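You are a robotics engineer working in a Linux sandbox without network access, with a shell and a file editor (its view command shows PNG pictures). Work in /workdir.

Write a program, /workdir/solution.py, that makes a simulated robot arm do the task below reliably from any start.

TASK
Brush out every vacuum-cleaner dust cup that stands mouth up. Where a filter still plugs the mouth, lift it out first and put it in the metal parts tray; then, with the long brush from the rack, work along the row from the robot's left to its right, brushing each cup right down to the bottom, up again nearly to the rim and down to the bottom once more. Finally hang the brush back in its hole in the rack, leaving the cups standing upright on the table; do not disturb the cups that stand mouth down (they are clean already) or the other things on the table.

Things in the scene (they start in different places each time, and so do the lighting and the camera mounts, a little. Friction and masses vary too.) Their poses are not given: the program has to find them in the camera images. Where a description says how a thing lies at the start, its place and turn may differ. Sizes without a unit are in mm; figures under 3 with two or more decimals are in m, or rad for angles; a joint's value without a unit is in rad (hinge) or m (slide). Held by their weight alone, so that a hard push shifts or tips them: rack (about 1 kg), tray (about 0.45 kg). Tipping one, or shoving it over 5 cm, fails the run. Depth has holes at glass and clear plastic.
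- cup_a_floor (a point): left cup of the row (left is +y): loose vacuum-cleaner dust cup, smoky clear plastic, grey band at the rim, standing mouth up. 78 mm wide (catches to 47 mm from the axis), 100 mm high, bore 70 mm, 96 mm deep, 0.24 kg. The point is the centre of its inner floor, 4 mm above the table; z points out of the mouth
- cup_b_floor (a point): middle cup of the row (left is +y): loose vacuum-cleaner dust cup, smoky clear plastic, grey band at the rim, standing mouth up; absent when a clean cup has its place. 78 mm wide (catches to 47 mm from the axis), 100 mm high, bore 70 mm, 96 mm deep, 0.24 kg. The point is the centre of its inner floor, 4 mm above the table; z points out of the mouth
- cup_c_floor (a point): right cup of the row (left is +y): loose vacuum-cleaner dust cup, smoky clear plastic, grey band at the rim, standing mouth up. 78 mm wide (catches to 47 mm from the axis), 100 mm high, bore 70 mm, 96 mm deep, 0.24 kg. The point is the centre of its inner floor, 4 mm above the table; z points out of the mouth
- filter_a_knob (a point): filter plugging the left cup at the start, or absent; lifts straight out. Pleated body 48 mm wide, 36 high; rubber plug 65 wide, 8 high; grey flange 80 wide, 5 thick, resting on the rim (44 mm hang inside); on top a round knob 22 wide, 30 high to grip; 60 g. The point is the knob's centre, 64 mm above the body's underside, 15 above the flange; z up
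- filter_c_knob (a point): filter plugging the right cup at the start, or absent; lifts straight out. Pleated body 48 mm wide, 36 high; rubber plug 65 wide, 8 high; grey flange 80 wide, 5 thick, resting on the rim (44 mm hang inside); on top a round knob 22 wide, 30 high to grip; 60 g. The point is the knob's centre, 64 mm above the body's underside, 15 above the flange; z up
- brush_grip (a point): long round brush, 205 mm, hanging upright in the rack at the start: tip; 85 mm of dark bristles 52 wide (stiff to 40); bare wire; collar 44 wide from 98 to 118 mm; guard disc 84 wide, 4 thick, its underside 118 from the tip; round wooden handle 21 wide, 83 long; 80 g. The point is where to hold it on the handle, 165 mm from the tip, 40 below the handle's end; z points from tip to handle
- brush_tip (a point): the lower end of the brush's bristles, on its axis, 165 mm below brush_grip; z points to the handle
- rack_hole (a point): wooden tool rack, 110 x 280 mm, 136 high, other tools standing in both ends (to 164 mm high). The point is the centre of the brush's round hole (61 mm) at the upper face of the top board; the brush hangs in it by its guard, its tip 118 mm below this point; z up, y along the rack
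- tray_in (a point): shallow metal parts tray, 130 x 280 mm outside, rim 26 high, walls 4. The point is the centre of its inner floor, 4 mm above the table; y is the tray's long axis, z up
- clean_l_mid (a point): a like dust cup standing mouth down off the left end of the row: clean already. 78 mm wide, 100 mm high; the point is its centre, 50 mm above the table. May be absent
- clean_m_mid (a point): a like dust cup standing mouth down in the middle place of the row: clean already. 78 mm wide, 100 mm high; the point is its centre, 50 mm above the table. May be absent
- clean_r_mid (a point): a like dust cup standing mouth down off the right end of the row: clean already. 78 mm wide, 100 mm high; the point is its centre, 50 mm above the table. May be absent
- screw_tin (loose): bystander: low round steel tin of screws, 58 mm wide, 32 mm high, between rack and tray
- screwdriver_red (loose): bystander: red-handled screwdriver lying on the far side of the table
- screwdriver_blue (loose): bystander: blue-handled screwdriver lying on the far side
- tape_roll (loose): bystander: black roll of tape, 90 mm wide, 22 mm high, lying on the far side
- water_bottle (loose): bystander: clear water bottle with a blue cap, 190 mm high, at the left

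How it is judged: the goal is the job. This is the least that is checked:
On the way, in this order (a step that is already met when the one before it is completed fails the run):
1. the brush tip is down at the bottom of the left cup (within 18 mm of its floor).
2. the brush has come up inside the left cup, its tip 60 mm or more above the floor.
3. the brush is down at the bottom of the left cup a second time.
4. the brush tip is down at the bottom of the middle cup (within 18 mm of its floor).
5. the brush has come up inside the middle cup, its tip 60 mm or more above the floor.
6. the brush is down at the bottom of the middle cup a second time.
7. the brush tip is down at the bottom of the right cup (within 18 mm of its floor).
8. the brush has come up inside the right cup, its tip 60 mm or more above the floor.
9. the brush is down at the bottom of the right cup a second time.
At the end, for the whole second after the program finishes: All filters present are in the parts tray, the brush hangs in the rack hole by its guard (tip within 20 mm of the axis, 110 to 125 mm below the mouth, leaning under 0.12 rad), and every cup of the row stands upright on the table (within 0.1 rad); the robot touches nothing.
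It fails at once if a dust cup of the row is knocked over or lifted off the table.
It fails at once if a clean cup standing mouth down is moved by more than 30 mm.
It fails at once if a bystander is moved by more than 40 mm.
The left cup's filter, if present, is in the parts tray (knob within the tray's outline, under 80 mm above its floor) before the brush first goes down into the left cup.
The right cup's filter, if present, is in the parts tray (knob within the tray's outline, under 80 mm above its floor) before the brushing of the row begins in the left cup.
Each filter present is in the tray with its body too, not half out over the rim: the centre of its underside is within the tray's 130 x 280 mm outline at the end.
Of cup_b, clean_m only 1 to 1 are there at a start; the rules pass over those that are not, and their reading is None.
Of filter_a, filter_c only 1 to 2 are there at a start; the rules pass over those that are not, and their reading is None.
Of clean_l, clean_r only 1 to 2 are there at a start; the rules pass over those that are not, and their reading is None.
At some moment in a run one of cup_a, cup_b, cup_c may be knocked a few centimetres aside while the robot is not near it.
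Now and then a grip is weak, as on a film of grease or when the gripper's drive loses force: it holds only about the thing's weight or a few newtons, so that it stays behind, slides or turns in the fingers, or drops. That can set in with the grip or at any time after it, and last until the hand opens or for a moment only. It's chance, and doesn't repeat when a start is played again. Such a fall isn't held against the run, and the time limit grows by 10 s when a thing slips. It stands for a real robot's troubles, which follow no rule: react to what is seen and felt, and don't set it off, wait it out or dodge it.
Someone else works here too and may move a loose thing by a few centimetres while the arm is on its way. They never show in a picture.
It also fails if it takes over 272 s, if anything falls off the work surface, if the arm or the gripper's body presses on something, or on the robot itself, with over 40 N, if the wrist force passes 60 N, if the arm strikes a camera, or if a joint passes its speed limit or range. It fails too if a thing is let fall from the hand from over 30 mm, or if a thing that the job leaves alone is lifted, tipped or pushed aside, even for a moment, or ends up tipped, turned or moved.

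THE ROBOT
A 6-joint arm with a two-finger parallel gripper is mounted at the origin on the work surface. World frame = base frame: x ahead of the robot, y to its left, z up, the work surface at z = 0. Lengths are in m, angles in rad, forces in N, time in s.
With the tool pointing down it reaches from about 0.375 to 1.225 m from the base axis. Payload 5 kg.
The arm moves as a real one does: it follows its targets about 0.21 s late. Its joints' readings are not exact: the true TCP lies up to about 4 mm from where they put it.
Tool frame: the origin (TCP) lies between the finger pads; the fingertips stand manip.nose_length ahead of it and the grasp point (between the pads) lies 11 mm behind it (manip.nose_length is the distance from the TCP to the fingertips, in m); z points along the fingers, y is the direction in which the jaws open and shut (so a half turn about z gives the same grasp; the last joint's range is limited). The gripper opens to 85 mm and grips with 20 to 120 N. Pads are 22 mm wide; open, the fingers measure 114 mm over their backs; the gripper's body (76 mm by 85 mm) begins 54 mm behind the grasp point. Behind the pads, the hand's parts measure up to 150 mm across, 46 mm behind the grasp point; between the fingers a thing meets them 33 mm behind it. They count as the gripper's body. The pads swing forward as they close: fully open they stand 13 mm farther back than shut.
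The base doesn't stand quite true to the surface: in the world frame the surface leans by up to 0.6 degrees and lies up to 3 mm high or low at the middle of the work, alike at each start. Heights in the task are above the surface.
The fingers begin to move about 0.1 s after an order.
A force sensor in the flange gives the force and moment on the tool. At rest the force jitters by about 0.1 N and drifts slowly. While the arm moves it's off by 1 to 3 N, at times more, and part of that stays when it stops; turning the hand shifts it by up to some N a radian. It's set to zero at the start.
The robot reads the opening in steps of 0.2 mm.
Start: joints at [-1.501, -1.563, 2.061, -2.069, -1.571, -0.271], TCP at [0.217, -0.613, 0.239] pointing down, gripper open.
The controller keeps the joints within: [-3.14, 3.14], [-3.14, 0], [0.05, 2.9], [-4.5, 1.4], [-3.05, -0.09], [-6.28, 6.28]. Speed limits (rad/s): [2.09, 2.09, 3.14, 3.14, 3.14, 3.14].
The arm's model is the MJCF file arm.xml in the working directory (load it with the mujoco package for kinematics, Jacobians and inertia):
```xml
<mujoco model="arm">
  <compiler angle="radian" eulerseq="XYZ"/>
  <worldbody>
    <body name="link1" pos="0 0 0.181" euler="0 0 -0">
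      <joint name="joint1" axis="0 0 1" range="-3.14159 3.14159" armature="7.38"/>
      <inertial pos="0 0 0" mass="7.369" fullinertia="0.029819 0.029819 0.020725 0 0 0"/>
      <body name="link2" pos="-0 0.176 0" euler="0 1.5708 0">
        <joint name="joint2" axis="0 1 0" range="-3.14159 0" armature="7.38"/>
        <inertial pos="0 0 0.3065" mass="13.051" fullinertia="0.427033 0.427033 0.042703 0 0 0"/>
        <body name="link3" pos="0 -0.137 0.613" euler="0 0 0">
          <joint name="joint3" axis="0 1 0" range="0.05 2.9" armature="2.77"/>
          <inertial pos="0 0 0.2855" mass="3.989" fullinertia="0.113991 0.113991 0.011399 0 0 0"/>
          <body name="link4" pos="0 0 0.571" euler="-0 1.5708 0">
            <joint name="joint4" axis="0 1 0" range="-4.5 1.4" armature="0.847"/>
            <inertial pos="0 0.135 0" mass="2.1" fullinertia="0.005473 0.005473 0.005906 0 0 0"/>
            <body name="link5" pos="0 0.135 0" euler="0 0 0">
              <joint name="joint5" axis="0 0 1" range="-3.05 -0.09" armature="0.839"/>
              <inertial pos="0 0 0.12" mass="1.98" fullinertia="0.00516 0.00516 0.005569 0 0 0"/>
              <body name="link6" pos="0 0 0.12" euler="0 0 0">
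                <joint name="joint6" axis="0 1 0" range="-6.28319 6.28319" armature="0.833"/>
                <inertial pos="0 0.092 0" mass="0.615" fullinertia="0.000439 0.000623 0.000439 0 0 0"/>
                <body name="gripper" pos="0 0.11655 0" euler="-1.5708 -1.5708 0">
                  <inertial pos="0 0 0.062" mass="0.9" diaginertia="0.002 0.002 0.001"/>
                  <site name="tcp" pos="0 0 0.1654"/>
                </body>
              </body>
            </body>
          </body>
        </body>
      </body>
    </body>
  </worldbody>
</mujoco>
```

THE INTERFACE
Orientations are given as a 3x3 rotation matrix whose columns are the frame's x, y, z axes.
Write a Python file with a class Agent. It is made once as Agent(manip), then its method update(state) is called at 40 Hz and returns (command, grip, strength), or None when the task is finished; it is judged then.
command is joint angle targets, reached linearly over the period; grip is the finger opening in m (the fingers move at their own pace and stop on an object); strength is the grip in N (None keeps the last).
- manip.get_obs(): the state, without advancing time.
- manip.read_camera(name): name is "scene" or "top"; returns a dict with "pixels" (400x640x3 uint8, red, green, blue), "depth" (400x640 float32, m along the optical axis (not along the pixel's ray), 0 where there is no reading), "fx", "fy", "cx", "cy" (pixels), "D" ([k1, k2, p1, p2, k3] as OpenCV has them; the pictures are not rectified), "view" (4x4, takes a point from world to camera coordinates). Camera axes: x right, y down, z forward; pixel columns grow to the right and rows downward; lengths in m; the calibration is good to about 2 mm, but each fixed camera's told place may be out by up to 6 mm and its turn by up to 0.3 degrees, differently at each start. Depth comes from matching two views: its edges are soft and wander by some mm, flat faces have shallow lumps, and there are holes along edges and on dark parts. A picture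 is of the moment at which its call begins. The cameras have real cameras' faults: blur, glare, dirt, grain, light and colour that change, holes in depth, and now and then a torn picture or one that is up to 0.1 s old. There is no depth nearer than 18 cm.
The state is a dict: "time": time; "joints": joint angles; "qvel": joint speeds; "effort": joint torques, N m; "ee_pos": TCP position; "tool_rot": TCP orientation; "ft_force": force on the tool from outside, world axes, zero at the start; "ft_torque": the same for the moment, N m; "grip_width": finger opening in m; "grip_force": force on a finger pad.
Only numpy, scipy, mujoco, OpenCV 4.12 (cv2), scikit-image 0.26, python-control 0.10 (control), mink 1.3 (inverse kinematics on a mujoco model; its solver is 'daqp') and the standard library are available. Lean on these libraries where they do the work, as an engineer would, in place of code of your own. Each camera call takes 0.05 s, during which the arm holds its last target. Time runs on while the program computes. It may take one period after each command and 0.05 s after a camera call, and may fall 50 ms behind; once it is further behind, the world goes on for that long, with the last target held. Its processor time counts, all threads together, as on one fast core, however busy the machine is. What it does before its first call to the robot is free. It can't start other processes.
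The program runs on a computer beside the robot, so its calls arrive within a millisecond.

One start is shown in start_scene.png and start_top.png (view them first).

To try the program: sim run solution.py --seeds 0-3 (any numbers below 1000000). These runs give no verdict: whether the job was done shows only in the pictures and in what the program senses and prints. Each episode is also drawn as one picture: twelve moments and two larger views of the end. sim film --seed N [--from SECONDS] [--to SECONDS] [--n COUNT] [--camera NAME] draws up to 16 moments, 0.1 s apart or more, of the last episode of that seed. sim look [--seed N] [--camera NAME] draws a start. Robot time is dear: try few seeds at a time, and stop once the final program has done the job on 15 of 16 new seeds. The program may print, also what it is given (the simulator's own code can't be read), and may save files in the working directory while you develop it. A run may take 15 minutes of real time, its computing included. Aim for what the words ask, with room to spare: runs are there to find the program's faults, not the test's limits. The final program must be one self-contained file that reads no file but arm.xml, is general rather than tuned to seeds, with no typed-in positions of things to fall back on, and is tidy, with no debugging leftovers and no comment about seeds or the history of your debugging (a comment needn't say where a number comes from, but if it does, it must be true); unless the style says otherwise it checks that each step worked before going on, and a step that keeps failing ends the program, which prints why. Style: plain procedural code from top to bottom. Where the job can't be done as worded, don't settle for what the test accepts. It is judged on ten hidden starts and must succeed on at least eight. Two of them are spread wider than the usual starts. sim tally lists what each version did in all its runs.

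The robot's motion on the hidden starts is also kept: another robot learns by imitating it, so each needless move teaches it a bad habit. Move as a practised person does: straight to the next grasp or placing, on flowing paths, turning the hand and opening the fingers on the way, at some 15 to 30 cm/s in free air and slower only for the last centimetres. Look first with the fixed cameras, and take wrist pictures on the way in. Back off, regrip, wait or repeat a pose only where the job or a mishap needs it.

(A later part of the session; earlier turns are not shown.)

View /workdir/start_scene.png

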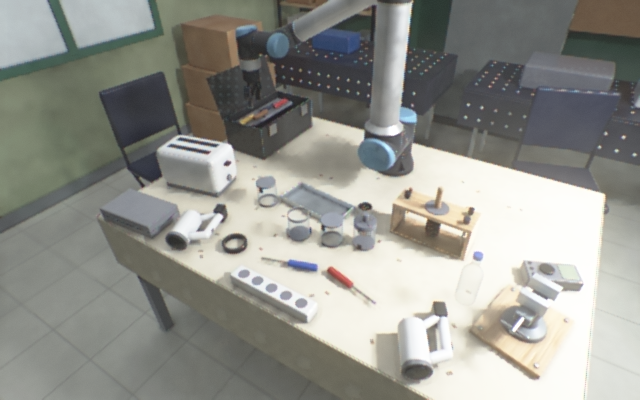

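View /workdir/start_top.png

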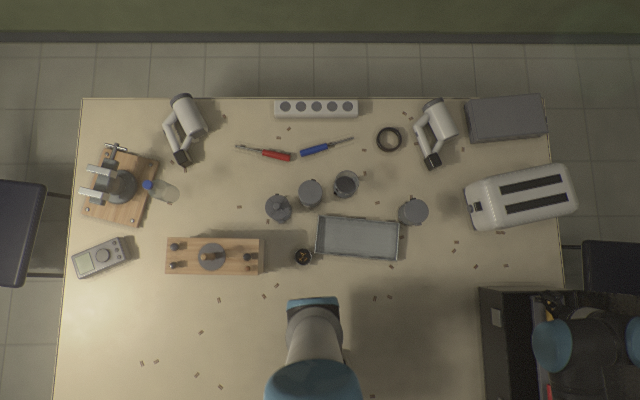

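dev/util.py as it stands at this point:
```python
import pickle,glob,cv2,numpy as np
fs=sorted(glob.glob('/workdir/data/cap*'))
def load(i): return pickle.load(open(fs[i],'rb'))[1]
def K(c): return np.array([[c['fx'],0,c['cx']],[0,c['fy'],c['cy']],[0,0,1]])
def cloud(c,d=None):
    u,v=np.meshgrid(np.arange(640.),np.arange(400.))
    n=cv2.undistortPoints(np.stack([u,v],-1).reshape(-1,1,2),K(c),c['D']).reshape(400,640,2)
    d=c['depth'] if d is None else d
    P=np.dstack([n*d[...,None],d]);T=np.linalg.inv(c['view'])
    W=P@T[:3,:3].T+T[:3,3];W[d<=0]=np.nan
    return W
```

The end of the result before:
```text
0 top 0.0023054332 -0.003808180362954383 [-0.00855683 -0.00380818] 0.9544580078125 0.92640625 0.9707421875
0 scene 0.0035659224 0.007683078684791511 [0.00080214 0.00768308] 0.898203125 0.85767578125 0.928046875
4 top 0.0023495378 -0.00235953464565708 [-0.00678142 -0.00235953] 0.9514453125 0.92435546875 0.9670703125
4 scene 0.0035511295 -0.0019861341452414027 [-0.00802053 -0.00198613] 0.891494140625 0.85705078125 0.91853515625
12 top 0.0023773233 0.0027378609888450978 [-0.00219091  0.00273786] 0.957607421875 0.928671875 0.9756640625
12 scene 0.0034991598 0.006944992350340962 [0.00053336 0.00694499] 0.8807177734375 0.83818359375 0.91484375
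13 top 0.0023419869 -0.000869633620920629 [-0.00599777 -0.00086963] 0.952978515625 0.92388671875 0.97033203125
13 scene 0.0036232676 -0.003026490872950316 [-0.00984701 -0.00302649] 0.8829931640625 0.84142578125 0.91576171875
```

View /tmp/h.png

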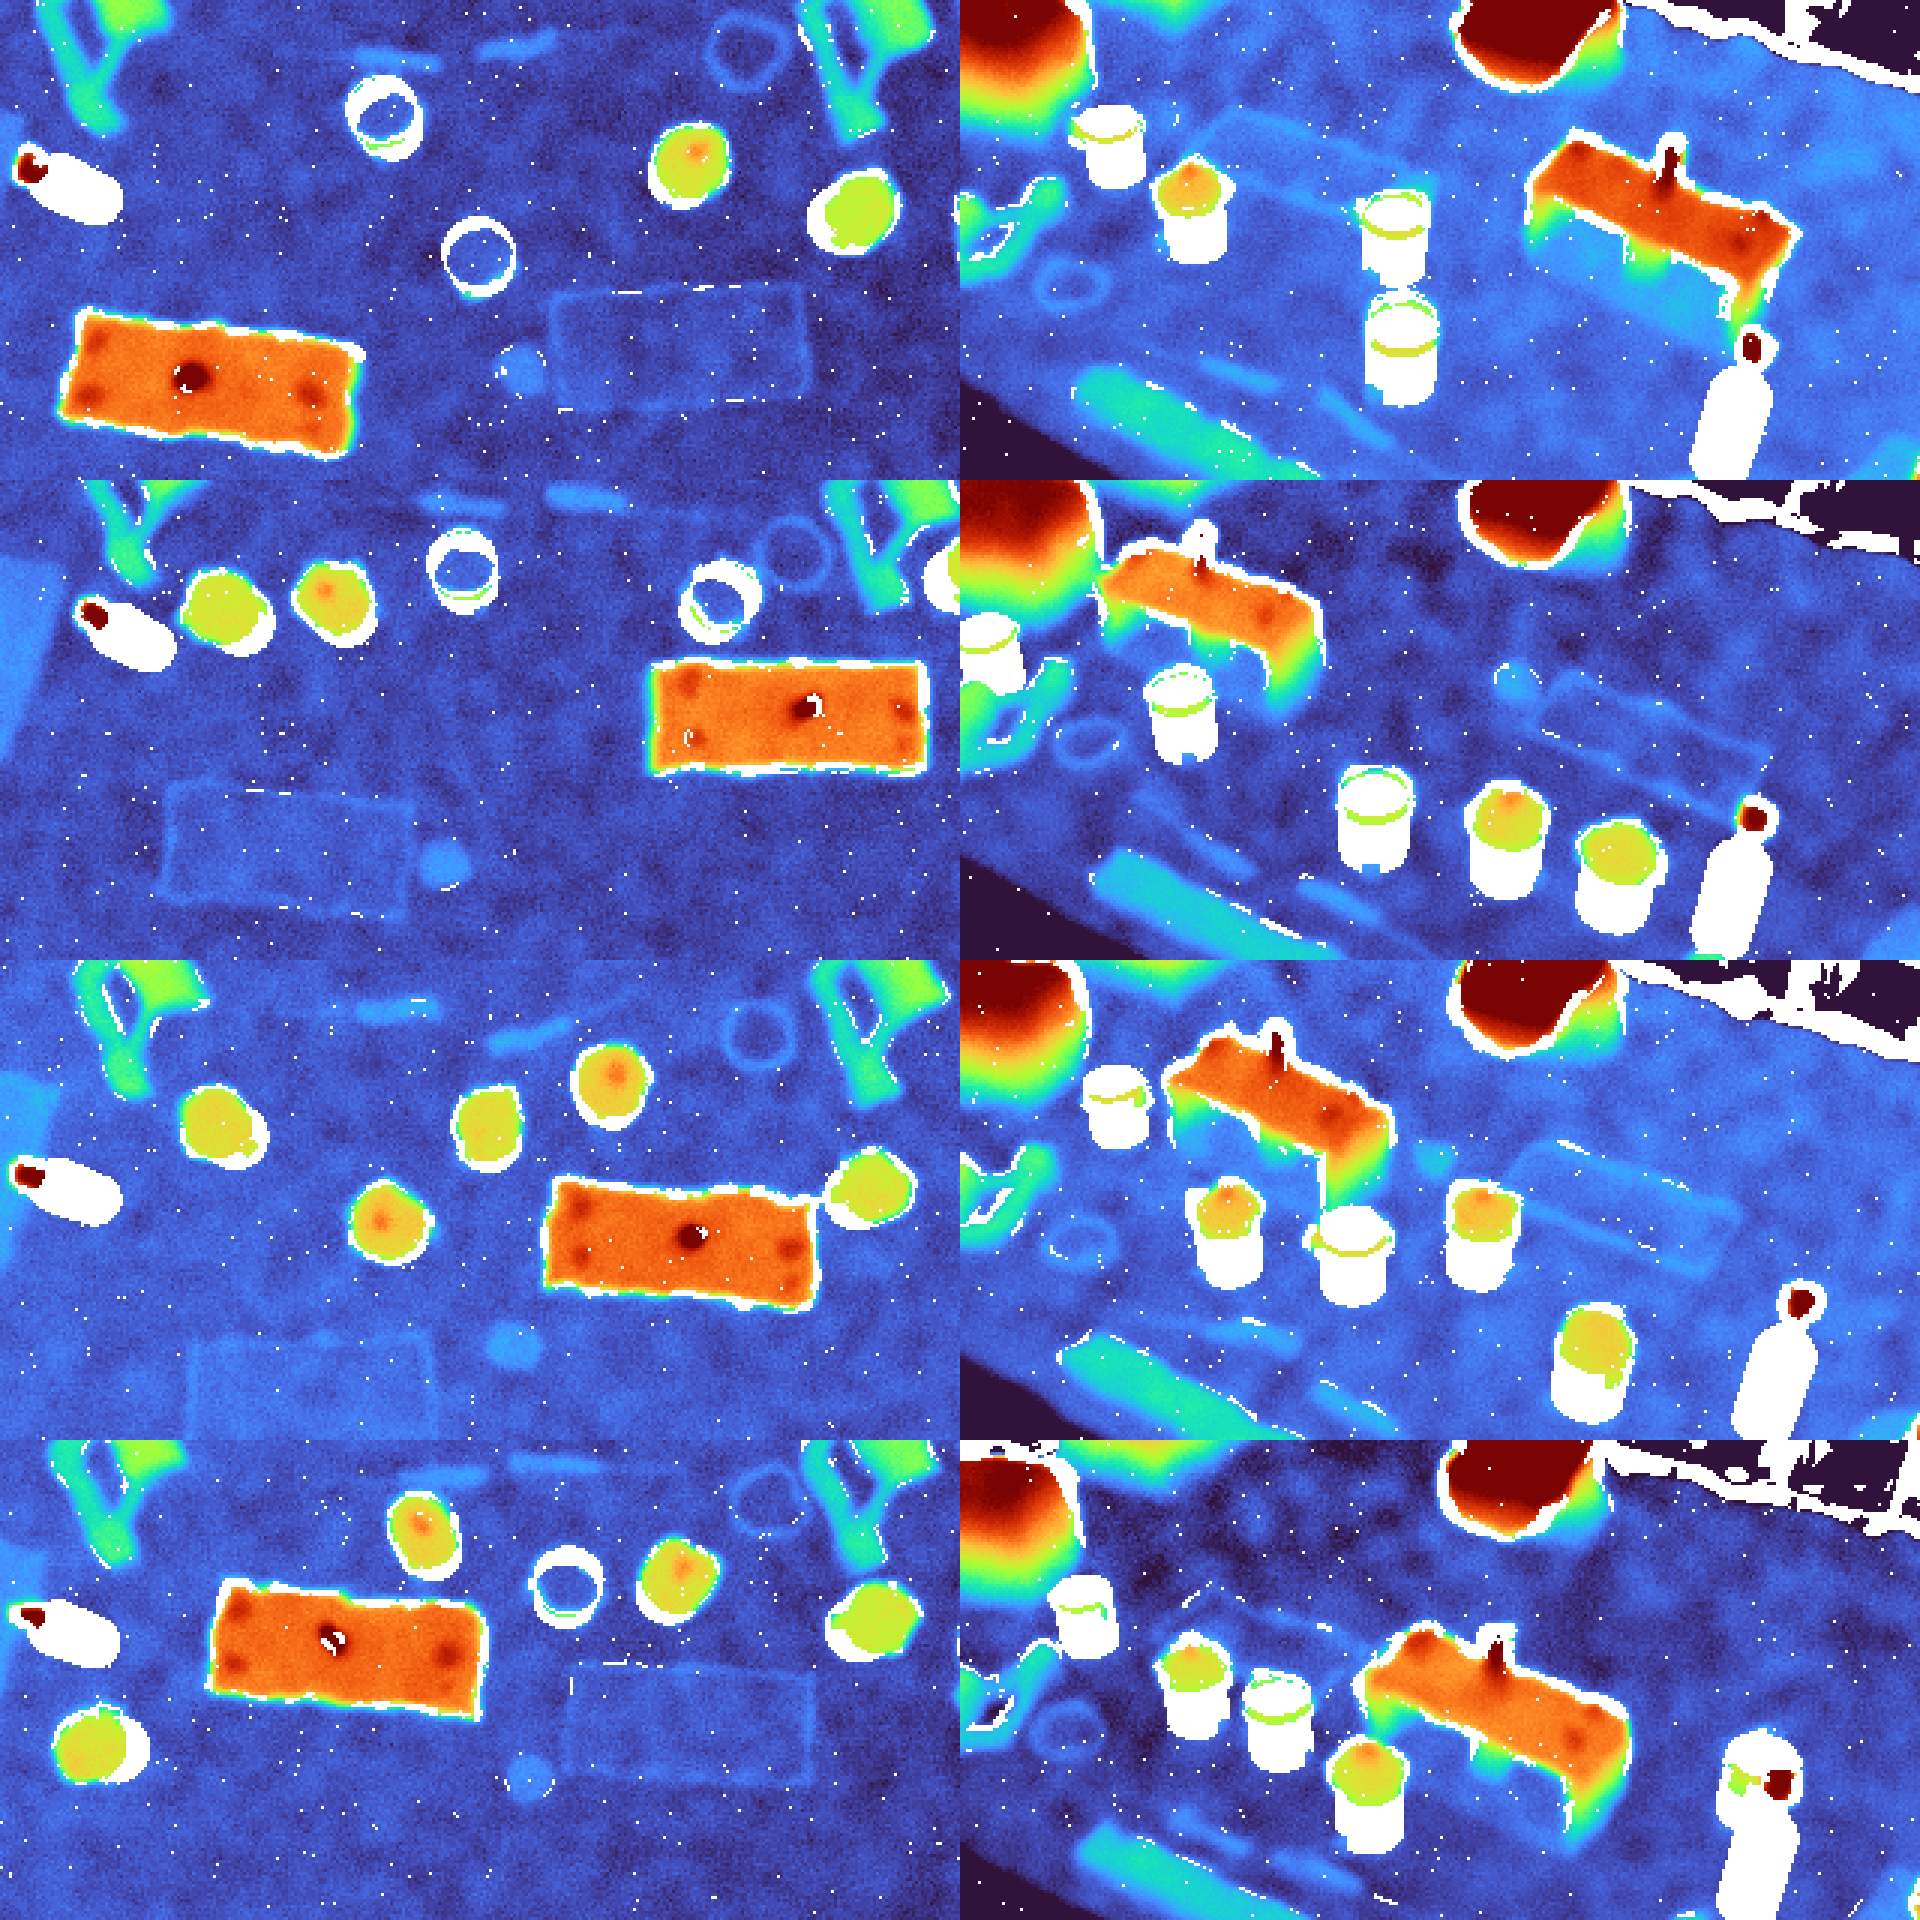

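```bash
cd /workdir/dev; cat > p.py <<'E'
from util import *
np.set_printoptions(precision=2,suppress=True,linewidth=200)
R={'top':[],'scene':[]};res={'top':[],'scene':[]}
for i in range(24):
    fr=load(i);o=[]
    for n in R:
        D=np.array([c['depth'] for c in fr[n]]);d=np.where((D>0).all(0),D.mean(0),0)
        W=cloud(fr[n][0],d);P=W.reshape(-1,3)
        P=P[(P[:,0]>.2)&(P[:,0]<1)&(abs(P[:,1])<.6)&(abs(P[:,2])<.03)]
        A=np.c_[P[:,0]-.65,P[:,1],np.ones(len(P))];k=np.ones(len(P),bool)
        for t in (.015,.01,.008,.008,.008):
            c=np.linalg.lstsq(A[k],P[k,2],rcond=None)[0];k=abs(A@c-P[:,2])<t
        R[n].append(c*1e3);o+=list(c*1e3)
        res[n].append(W[...,2]-(W[...,0]-.65)*c[0]-W[...,1]*c[1]-c[2])
    print(i,np.array(o))
for n in R: print(n,np.mean(R[n],0),np.std(R[n],0))
rows=[]
for i in (0,1,2):
  rows.append(np.hstack([cv2.applyColorMap(np.clip((np.nan_to_num(res[n][i])+.012)/.024*255,0,255).astype(np.uint8),cv2.COLORMAP_TURBO) for n in R]))
cv2.imwrite('/tmp/h.png',np.vstack(rows))
E
python p.py; python - <<'E'
from util import *
rows=[]
for i,b in ((0,(240,140,440,240)),(6,(200,140,400,240))):
  for n in ('top','scene'):
    c=load(i)[n][0]
    if n=='scene': b=(220,180,420,280)
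    im=cv2.resize(c['pixels'][b[1]:b[3],b[0]:b[2],::-1],None,fx=5,fy=5,interpolation=cv2.INTER_CUBIC)
    h=cv2.resize((c['depth'][b[1]:b[3],b[0]:b[2]]==0).astype(np.uint8),None,fx=5,fy=5,interpolation=cv2.INTER_NEAREST)
    cs,_=cv2.findContours(h,cv2.RETR_LIST,cv2.CHAIN_APPROX_NONE);cv2.drawContours(im,cs,-1,(0,0,255),1);rows.append(im)
cv2.imwrite('/tmp/o.png',np.vstack([np.hstack(rows[:2]),np.hstack(rows[2:])]))
E
```

View /tmp/h.png

View /tmp/o.png

```text
0 [-0.98  5.9  -5.18 -4.77  6.22  4.19]
1 [ -2.81   9.42   0.6   -2.     5.79 -10.11]
2 [-2.2   4.96 -1.26 -4.36  1.18  4.7 ]
3 [ -0.45   5.88 -10.8   -6.02   2.48  11.21]
4 [-0.66  2.08 -3.72 -0.26  1.79 -3.81]
5 [ 0.88  4.91  9.29 -5.19  8.81 -6.81]
6 [-1.45  3.25 -3.1   1.37  0.97 -5.04]
7 [ 0.23  2.71 -6.12  1.66  6.03  0.14]
8 [ 3.79  4.63 -0.81 -5.15  5.51  8.36]
9 [-0.02  4.75 -5.58 -0.61  7.62 -5.49]
10 [-0.74  8.59 -2.39  1.98  7.65 -8.98]
11 [ 0.97  8.48 -6.5   1.08  1.58 -1.77]
12 [-4.93  4.35  0.52 -5.16  4.42  3.43]
13 [ 6.39  6.51 -2.01  0.56  4.32 -5.55]
14 [-1.2   4.28 -2.96 -1.59  8.66 -6.21]
15 [-2.66  7.91 -9.33  1.08  8.06 -5.92]
16 [-0.98  1.82 -5.47  0.14  8.38 -6.13]
17 [-3.48  6.63 -2.39  1.11  4.85 -2.97]
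18 [ -0.76   8.84 -15.66   0.59   7.38  -9.06]
19 [-2.78 -0.25 -2.05 -0.08  1.99 -1.34]
20 [ 2.91  8.95  0.97 -0.22  6.68  1.22]
21 [ 1.53  6.39  1.69 -5.07  5.35 -5.53]
22 [ 0.83  6.35 -1.86 -4.18  5.71 -5.81]
23 [  0.68   5.93 -10.98   2.69   5.51  -1.53]
top [-0.33  5.55 -3.55] [2.39 2.44 4.93]
scene [-1.35  5.29 -2.45] [2.77 2.44 5.43]
```

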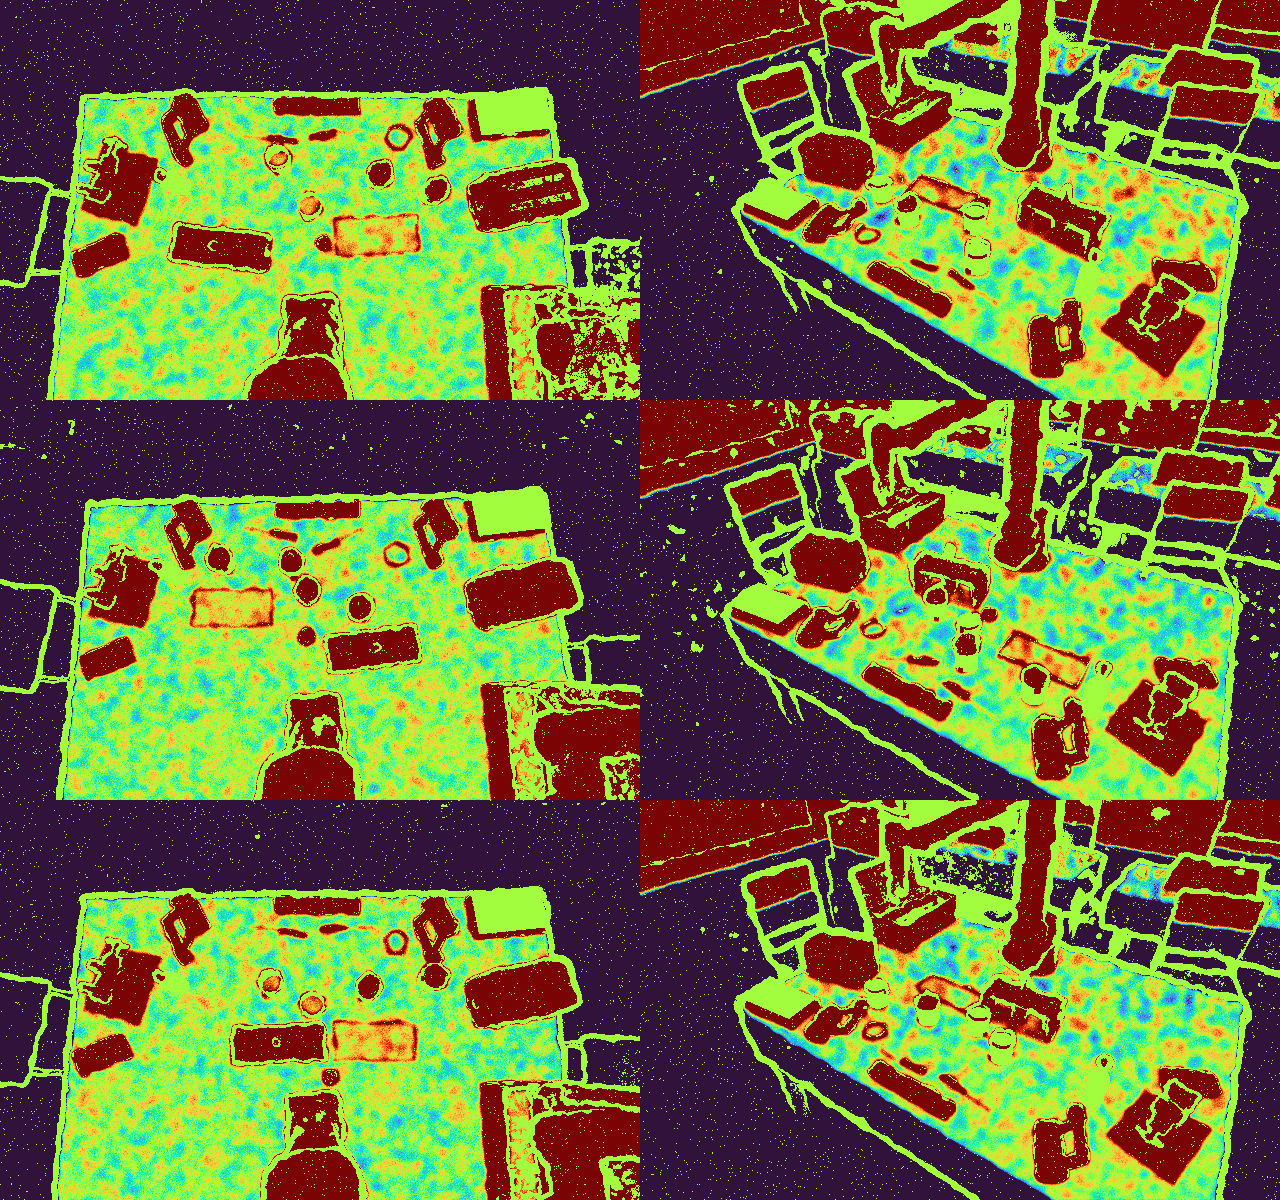

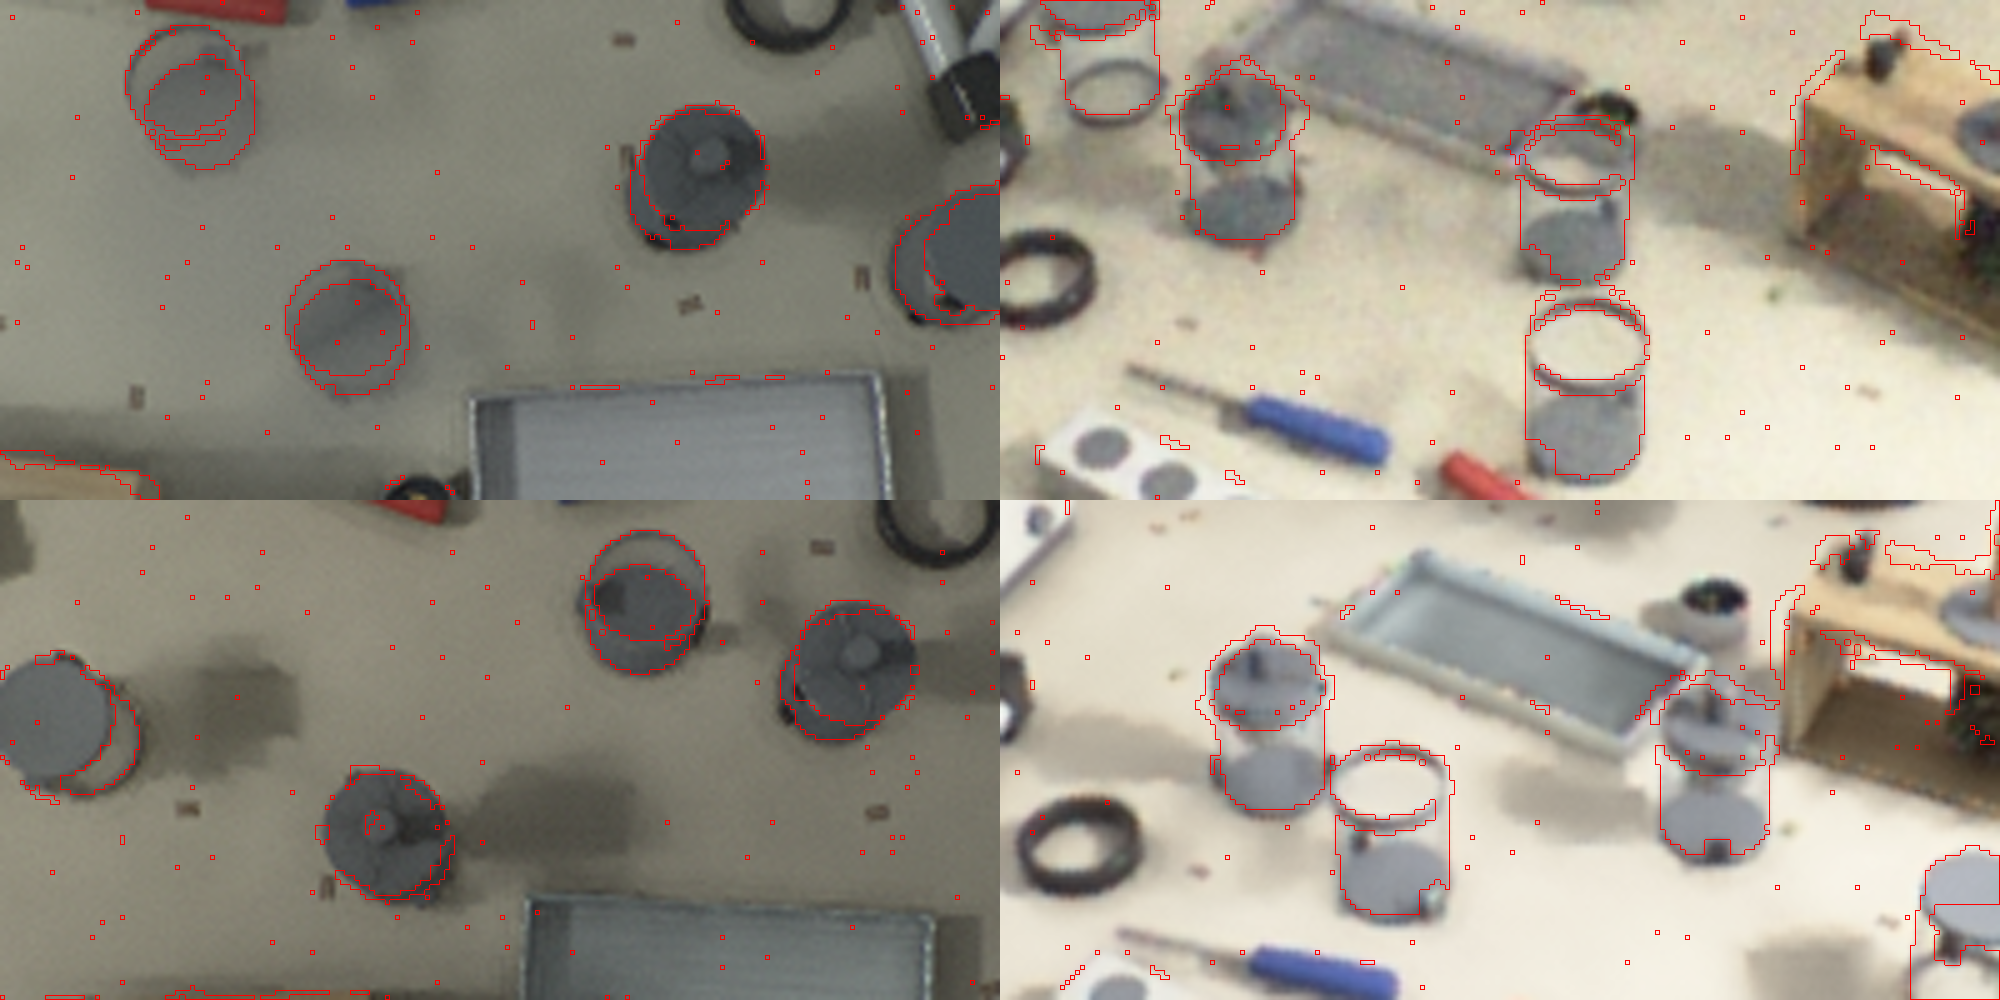

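```bash
cd /workdir/dev; cat > vis.py <<'E'
import cv2
import mujoco
import numpy as np
from scipy.spatial.transform import Rotation

cv2.setNumThreads(1)
UP = np.array([0.0, 0.0, 1.0])
SURFACE_TURN = Rotation.from_rotvec([0.0054, 0.0008, 0.0]).as_matrix()
SURFACE_ORIGIN = np.array([0.0, 0.0, -0.002])
CUP_RADIUS, CUP_HEIGHT, CUP_FLOOR = 0.039, 0.100, 0.004
RACK_HALF, RACK_HEIGHT = np.array([0.055, 0.140]), 0.136
TRAY_HALF, TRAY_RIM = np.array([0.065, 0.140]), 0.026
AREA_LOW, AREA_HIGH, CELL = np.array([0.25, -0.75]), np.array([1.05, 0.75]), 0.004


def at(xy, z):
    return np.array([xy[0], xy[1], z])

def unit(v):
    return v / np.linalg.norm(v, axis=-1, keepdims=True)

def turn_z(a):
    return Rotation.from_rotvec([0, 0, a]).as_matrix()

def make_camera(shots):
    shot = shots[0]
    matrix = np.array([[shot["fx"], 0, shot["cx"]], [0, shot["fy"], shot["cy"]], [0, 0, 1]])
    rows, cols = shot["depth"].shape
    flat = cv2.initInverseRectificationMap(matrix, shot["D"], None, np.eye(3), (cols, rows), cv2.CV_32FC2)[0]
    rays = np.dstack([flat, np.ones((rows, cols), np.float32)])
    pose = np.linalg.inv(shot["view"])
    rot, pos = SURFACE_TURN.T @ pose[:3, :3], SURFACE_TURN.T @ (pose[:3, 3] - SURFACE_ORIGIN)
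    depth = np.median([s["depth"][::3, ::3] for s in shots], axis=0)
    pts = (rays[::3, ::3] * depth[..., None]).reshape(-1, 3) @ rot.T + pos
    pts = pts[(pts[:, :2] > AREA_LOW).all(1) & (pts[:, :2] < AREA_HIGH).all(1) & (abs(pts[:, 2]) < 0.03)]
    basis = np.c_[pts[:, :2] - pos[:2], np.ones(len(pts))]
    keep = np.ones(len(pts), bool)
    for band in (0.015, 0.010, 0.007, 0.007, 0.007):
        plane = np.linalg.lstsq(basis[keep], pts[keep, 2], rcond=None)[0]
        keep = abs(basis @ plane - pts[:, 2]) < band
    rot = Rotation.from_rotvec([-plane[1], plane[0], 0]).as_matrix() @ rot
    seen_height = pos[2] - plane[2]
    pos[2] -= 0.4 * plane[2]
    return dict(matrix=matrix, D=shot["D"], rot=rot, pos=pos, rays=rays, seen_height=seen_height)

def project(cam, pts):
    p = (pts - cam["pos"]) @ cam["rot"]
    x, y = p[..., 0] / p[..., 2], p[..., 1] / p[..., 2]
    k1, k2, p1, p2, k3 = cam["D"]
    r2 = x * x + y * y
    gain = 1 + r2 * (k1 + r2 * (k2 + r2 * k3))
    bent = np.stack([x * gain + 2 * p1 * x * y + p2 * (r2 + 2 * x * x),
                     y * gain + 2 * p2 * x * y + p1 * (r2 + 2 * y * y)], -1)
    return (bent * cam["matrix"].diagonal()[:2] + cam["matrix"][:2, 2]).astype(np.float32)

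def sample(image, uv):
    grid = uv.reshape(-1, uv.shape[-2], 2).astype(np.float32)
    out = cv2.remap(image, grid, None, cv2.INTER_LINEAR)
    return out.reshape(uv.shape[:-1] + image.shape[2:])

def blur(image, sigma):
    return cv2.GaussianBlur(image.astype(np.float32), (0, 0), sigma)

def make_view(cam, shots):
    depths = np.array([s["depth"] for s in shots])
    count = (depths > 0).sum(0, dtype=np.float32)
    hole = count < len(shots) / 2
    depth = depths.sum(0) / np.maximum(count, 1) * np.float32(cam["pos"][2] / cam["seen_height"])
    height = np.float32(cam["pos"][2]) + depth * (cam["rays"] @ cam["rot"][2].astype(np.float32))
    height[hole] = 0
    pixels = shots[0]["pixels"] if len(shots) == 1 else np.median([s["pixels"] for s in shots], axis=0)
    colour = np.log(blur(pixels, 0.7) + 12)
    return dict(cam=cam, depth=depth, hole=hole, height=height, colour=colour)

def circle(radius, z, count=48):
    a = np.arange(count) * 2 * np.pi / count
    out = np.c_[np.cos(a), np.sin(a), np.zeros(count)]
    return radius * out + z * UP, np.cross(UP, out)

def image_normals(cam, pts, tangents):
    along = unit(project(cam, pts + 0.002 * tangents) - project(cam, pts))
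    return np.stack([-along[..., 1], along[..., 0]], -1)

def cup_outline(cam, xy, top):
    """Points and tangents of silhouette"""
    to_cam = cam["pos"][:2] - xy
    bearing = np.arctan2(to_cam[1], to_cam[0])
    half = np.arccos(min(1.0, CUP_RADIUS / np.linalg.norm(to_cam)))
    ring, along = circle(CUP_RADIUS, 0)
    near = ring[:, :2] @ to_cam > CUP_RADIUS ** 2
    pts, tangents = [ring[near] + 0.002 * UP, ring[~near] + top * UP], [along[near], along[~near]]
    count = int(16 * np.linalg.norm(to_cam) / np.linalg.norm(cam["pos"] - at(xy, 0)) * 1.3)
    for side in (1, -1):
        foot = CUP_RADIUS * np.array([np.cos(bearing + side * half), np.sin(bearing + side * half), 0])
        pts.append(foot + np.outer(np.linspace(0.01, top - 0.015, count), UP))
        tangents.append(np.tile(side * UP, (count, 1)))
    return np.vstack(pts), np.vstack(tangents)

def offsets(reach, step):
    line = np.arange(-reach, reach + step / 2, step)
    return np.stack(np.meshgrid(line, line, [0.0]), -1).reshape(-1, 3)

def colour_step(view, uv, normals):
    step = sample(view["colour"], uv + 1.2 * normals) - sample(view["colour"], uv - 1.2 * normals)
    return step

def cup_mask(view):
    if "cups" not in view:
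        high = cv2.dilate((view["height"] > 0.155).astype(np.uint8), np.ones((7, 7), np.uint8)) > 0
        solid = view["hole"] | (view["height"] > 0.055)
        view["cups"] = np.dstack([blur(solid & ~high, 0.8), blur(~solid & ~high, 0.8), blur(high, 0.8)])
    return view["cups"]

def cup_score(view, xy, top, shifts):
    cam = view["cam"]
    pts, tangents = cup_outline(cam, xy, top)
    pts = pts + at(xy, 0)
    normals = image_normals(cam, pts, tangents)
    uv = project(cam, pts + shifts[:, None])
    mask = cup_mask(view)
    inner, outer = sample(mask, uv - 1.0 * normals), sample(mask, uv + 1.0 * normals)
    outline = inner[..., 0] * outer[..., 1] - 0.3 * inner[..., 1]
    step = np.tanh(colour_step(view, uv, normals).mean(-1) / 0.25) * (1 - inner[..., 2])
    return (outline + 0.5 * step).mean(1)

def fit(score, xy, levels):
    for reach, step in levels:
        shifts = offsets(reach, step)
        values = score(xy, shifts)
        xy = xy + shifts[values.argmax(), :2]
    return xy, values.max()

FINE = ((0.012, 0.002), (0.002, 0.0005))

def area_grid(z):
    x, y = (np.arange(lo, hi, CELL) for lo, hi in zip(AREA_LOW, AREA_HIGH))
    return np.stack(np.meshgrid(x, y, [z], indexing="ij"), -1)[:, :, 0]

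def from_above(view, image, z):
    return sample(image.astype(np.float32), project(view["cam"], area_grid(z)))

def disc_kernel(r0, r1):
    n = int(r1 / CELL) + 1
    d = np.hypot(*np.mgrid[-n:n + 1, -n:n + 1]) * CELL
    k = ((d >= r0) & (d <= r1)).astype(np.float32)
    return k / k.sum()

def box_distance(local, half):
    return (abs(local) - half).max(-1)

def box_kernel(half, yaw, d0, d1):
    n = int((np.hypot(*half) + 0.02) / CELL)
    local = np.moveaxis(np.mgrid[-n:n + 1, -n:n + 1], 0, -1) * CELL @ turn_z(yaw)[:2, :2]
    d = box_distance(local, half)
    k = ((d >= d0) & (d <= d1)).astype(np.float32)
    return k / k.sum()

def conv(image, kernel):
    return cv2.filter2D(image, -1, kernel, borderType=cv2.BORDER_CONSTANT)

def peak(scores):
    index = np.unravel_index(scores.argmax(), scores.shape)
    return AREA_LOW + CELL * np.array(index), scores[index]

def find_rack(top):
    h = top["height"]
    board = from_above(top, (h > RACK_HEIGHT - 0.018) & (h < 0.23), RACK_HEIGHT)
    best = (None, -1, 0)
    for yaw in np.arange(-np.pi / 2, np.pi / 2, np.pi / 36):
        xy, value = peak(conv(board, box_kernel(RACK_HALF, yaw, -1, 0) - box_kernel(RACK_HALF, yaw, 0.004, 0.016)))
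        if value > best[1]:
            best = (xy, value, yaw)
    return best

def find_tray(top):
    h = top["height"]
    tall = cv2.dilate((h > 0.05).astype(np.uint8), np.ones((5, 5), np.uint8)) > 0
    low = np.where(tall, 0, np.clip(h, -0.01, 0.015)).astype(np.float32)
    ridge = from_above(top, np.clip((blur(low, 0.8) - blur(low, 4)) / 0.004, -1, 1), TRAY_RIM)
    grey = top["colour"].mean(-1)
    edge = np.hypot(cv2.Sobel(grey, -1, 1, 0), cv2.Sobel(grey, -1, 0, 1)) / 8
    edge = from_above(top, np.tanh(edge / 0.06) * ~tall, TRAY_RIM)
    tall = from_above(top, tall, TRAY_RIM)
    best = (None, -1, 0)
    for yaw in np.arange(-np.pi / 2, np.pi / 2, np.pi / 60):
        rim, floor = box_kernel(TRAY_HALF, yaw, -0.007, 0.002), box_kernel(TRAY_HALF, yaw, -1, -0.015)
        xy, value = peak(conv(ridge + edge, rim) - conv(tall + 0.5 * edge, floor))
        if value > best[1]:
            best = (xy, value, yaw)
    return best

def guard_score(view, xy, shifts):
    pts, tangents = circle(0.042, RACK_HEIGHT + 0.003)
    pts = pts + at(xy, 0)
    step = colour_step(view, project(view["cam"], pts + shifts[:, None]), image_normals(view["cam"], pts, tangents))
    return np.tanh((step[..., 0] - step[..., 2]) / 0.3 + step.mean(-1) / 0.6).mean(1)

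def find_cups(top, scene):
    ring = disc_kernel(0.031, 0.038) - disc_kernel(0.052, 0.060) * 0.5
    solid = top["hole"] | ((top["height"] > 0.055) & (top["height"] < 0.15))
    score = conv(from_above(top, solid, CUP_HEIGHT), ring)
    score += conv(from_above(scene, scene["hole"] | (scene["height"] > 0.07), 0.02), disc_kernel(0, 0.036))
    grid = area_grid(0)[..., :2]
    out = []
    for _ in range(12):
        xy, value = peak(score)
        score[np.linalg.norm(grid - xy, axis=-1) < 0.06] = 0
        out.append((xy, value))
    return out

def disc_height(view, xy, z, r0, r1):
    pts = np.vstack([circle(r, z, 24)[0] for r in np.linspace(r0, r1, 4)]) + at(xy, 0)
    u, v = np.round(project(view["cam"], pts)).astype(int).clip(0, [639, 399]).T
    seen = ~view["hole"][v, u]
    return np.median(view["height"][v, u][seen]) if seen.any() else np.nan
E
cat > t1.py <<'E'
from util import load
from vis import *
import time,sys
np.set_printoptions(precision=3,suppress=True,linewidth=200)
ims=[]
for i in range(24):
    fr=load(i);t=time.process_time()
    V={n:make_view(make_camera(fr[n][:3]),fr[n][:3]) for n in fr};t1=time.process_time()
    top,sc=V['top'],V['scene']
    rack=find_rack(top);tray=find_tray(top);t2=time.process_time()
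    g=[fit(lambda xy,s:guard_score(v,xy,s),rack[0],((.024,.003),)+FINE[1:]) for v in (top,sc)]
    print(i,'rack',rack[0],np.array(rack[1:]),'tray',tray[0],np.array(tray[1:]),'guard',g[0][0],(g[1][0]-g[0][0])*1e3,np.array([g[0][1],g[1][1]]),round(t1-t,2),round(t2-t1,2))
    for xy,val in find_cups(top,sc):
        if val<1.2: continue
        a=[fit(lambda xy,s:cup_score(v,xy,.1,s),xy,FINE) for v in (top,sc)]
        p=a[0][0]
        print('   ',p,(a[1][0]-p)*1e3,np.array([val,a[0][1],a[1][1]]),np.array([disc_height(top,p,.135,.002,.008),disc_height(top,p,.1,.018,.028),disc_height(sc,p,.135,.002,.008)])*1e3)
E
python t1.py
```

```text
0 rack [0.406 0.294] [ 0.898 -0.087] tray [ 0.446 -0.198] [1.192 0.052] guard [0.411 0.298] [-6.  -0.5] [0.627 0.667] 0.21 0.49
Traceback (most recent call last):
  File "/workdir/dev/t1.py", line 13, in <module>
    for xy,val in find_cups(top,sc):
                  ~~~~~~~~~^^^^^^^^
  File "/workdir/dev/vis.py", line 199, in find_cups
    ring = disc_kernel(0.031, 0.038) - disc_kernel(0.052, 0.060) * 0.5
           ~~~~~~~~~~~~~~~~~~~~~~~~~~^~~~~~~~~~~~~~~~~~~~~~~~~~~~~~~~~
ValueError: operands could not be broadcast together with shapes (21,21) (33,33)
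```

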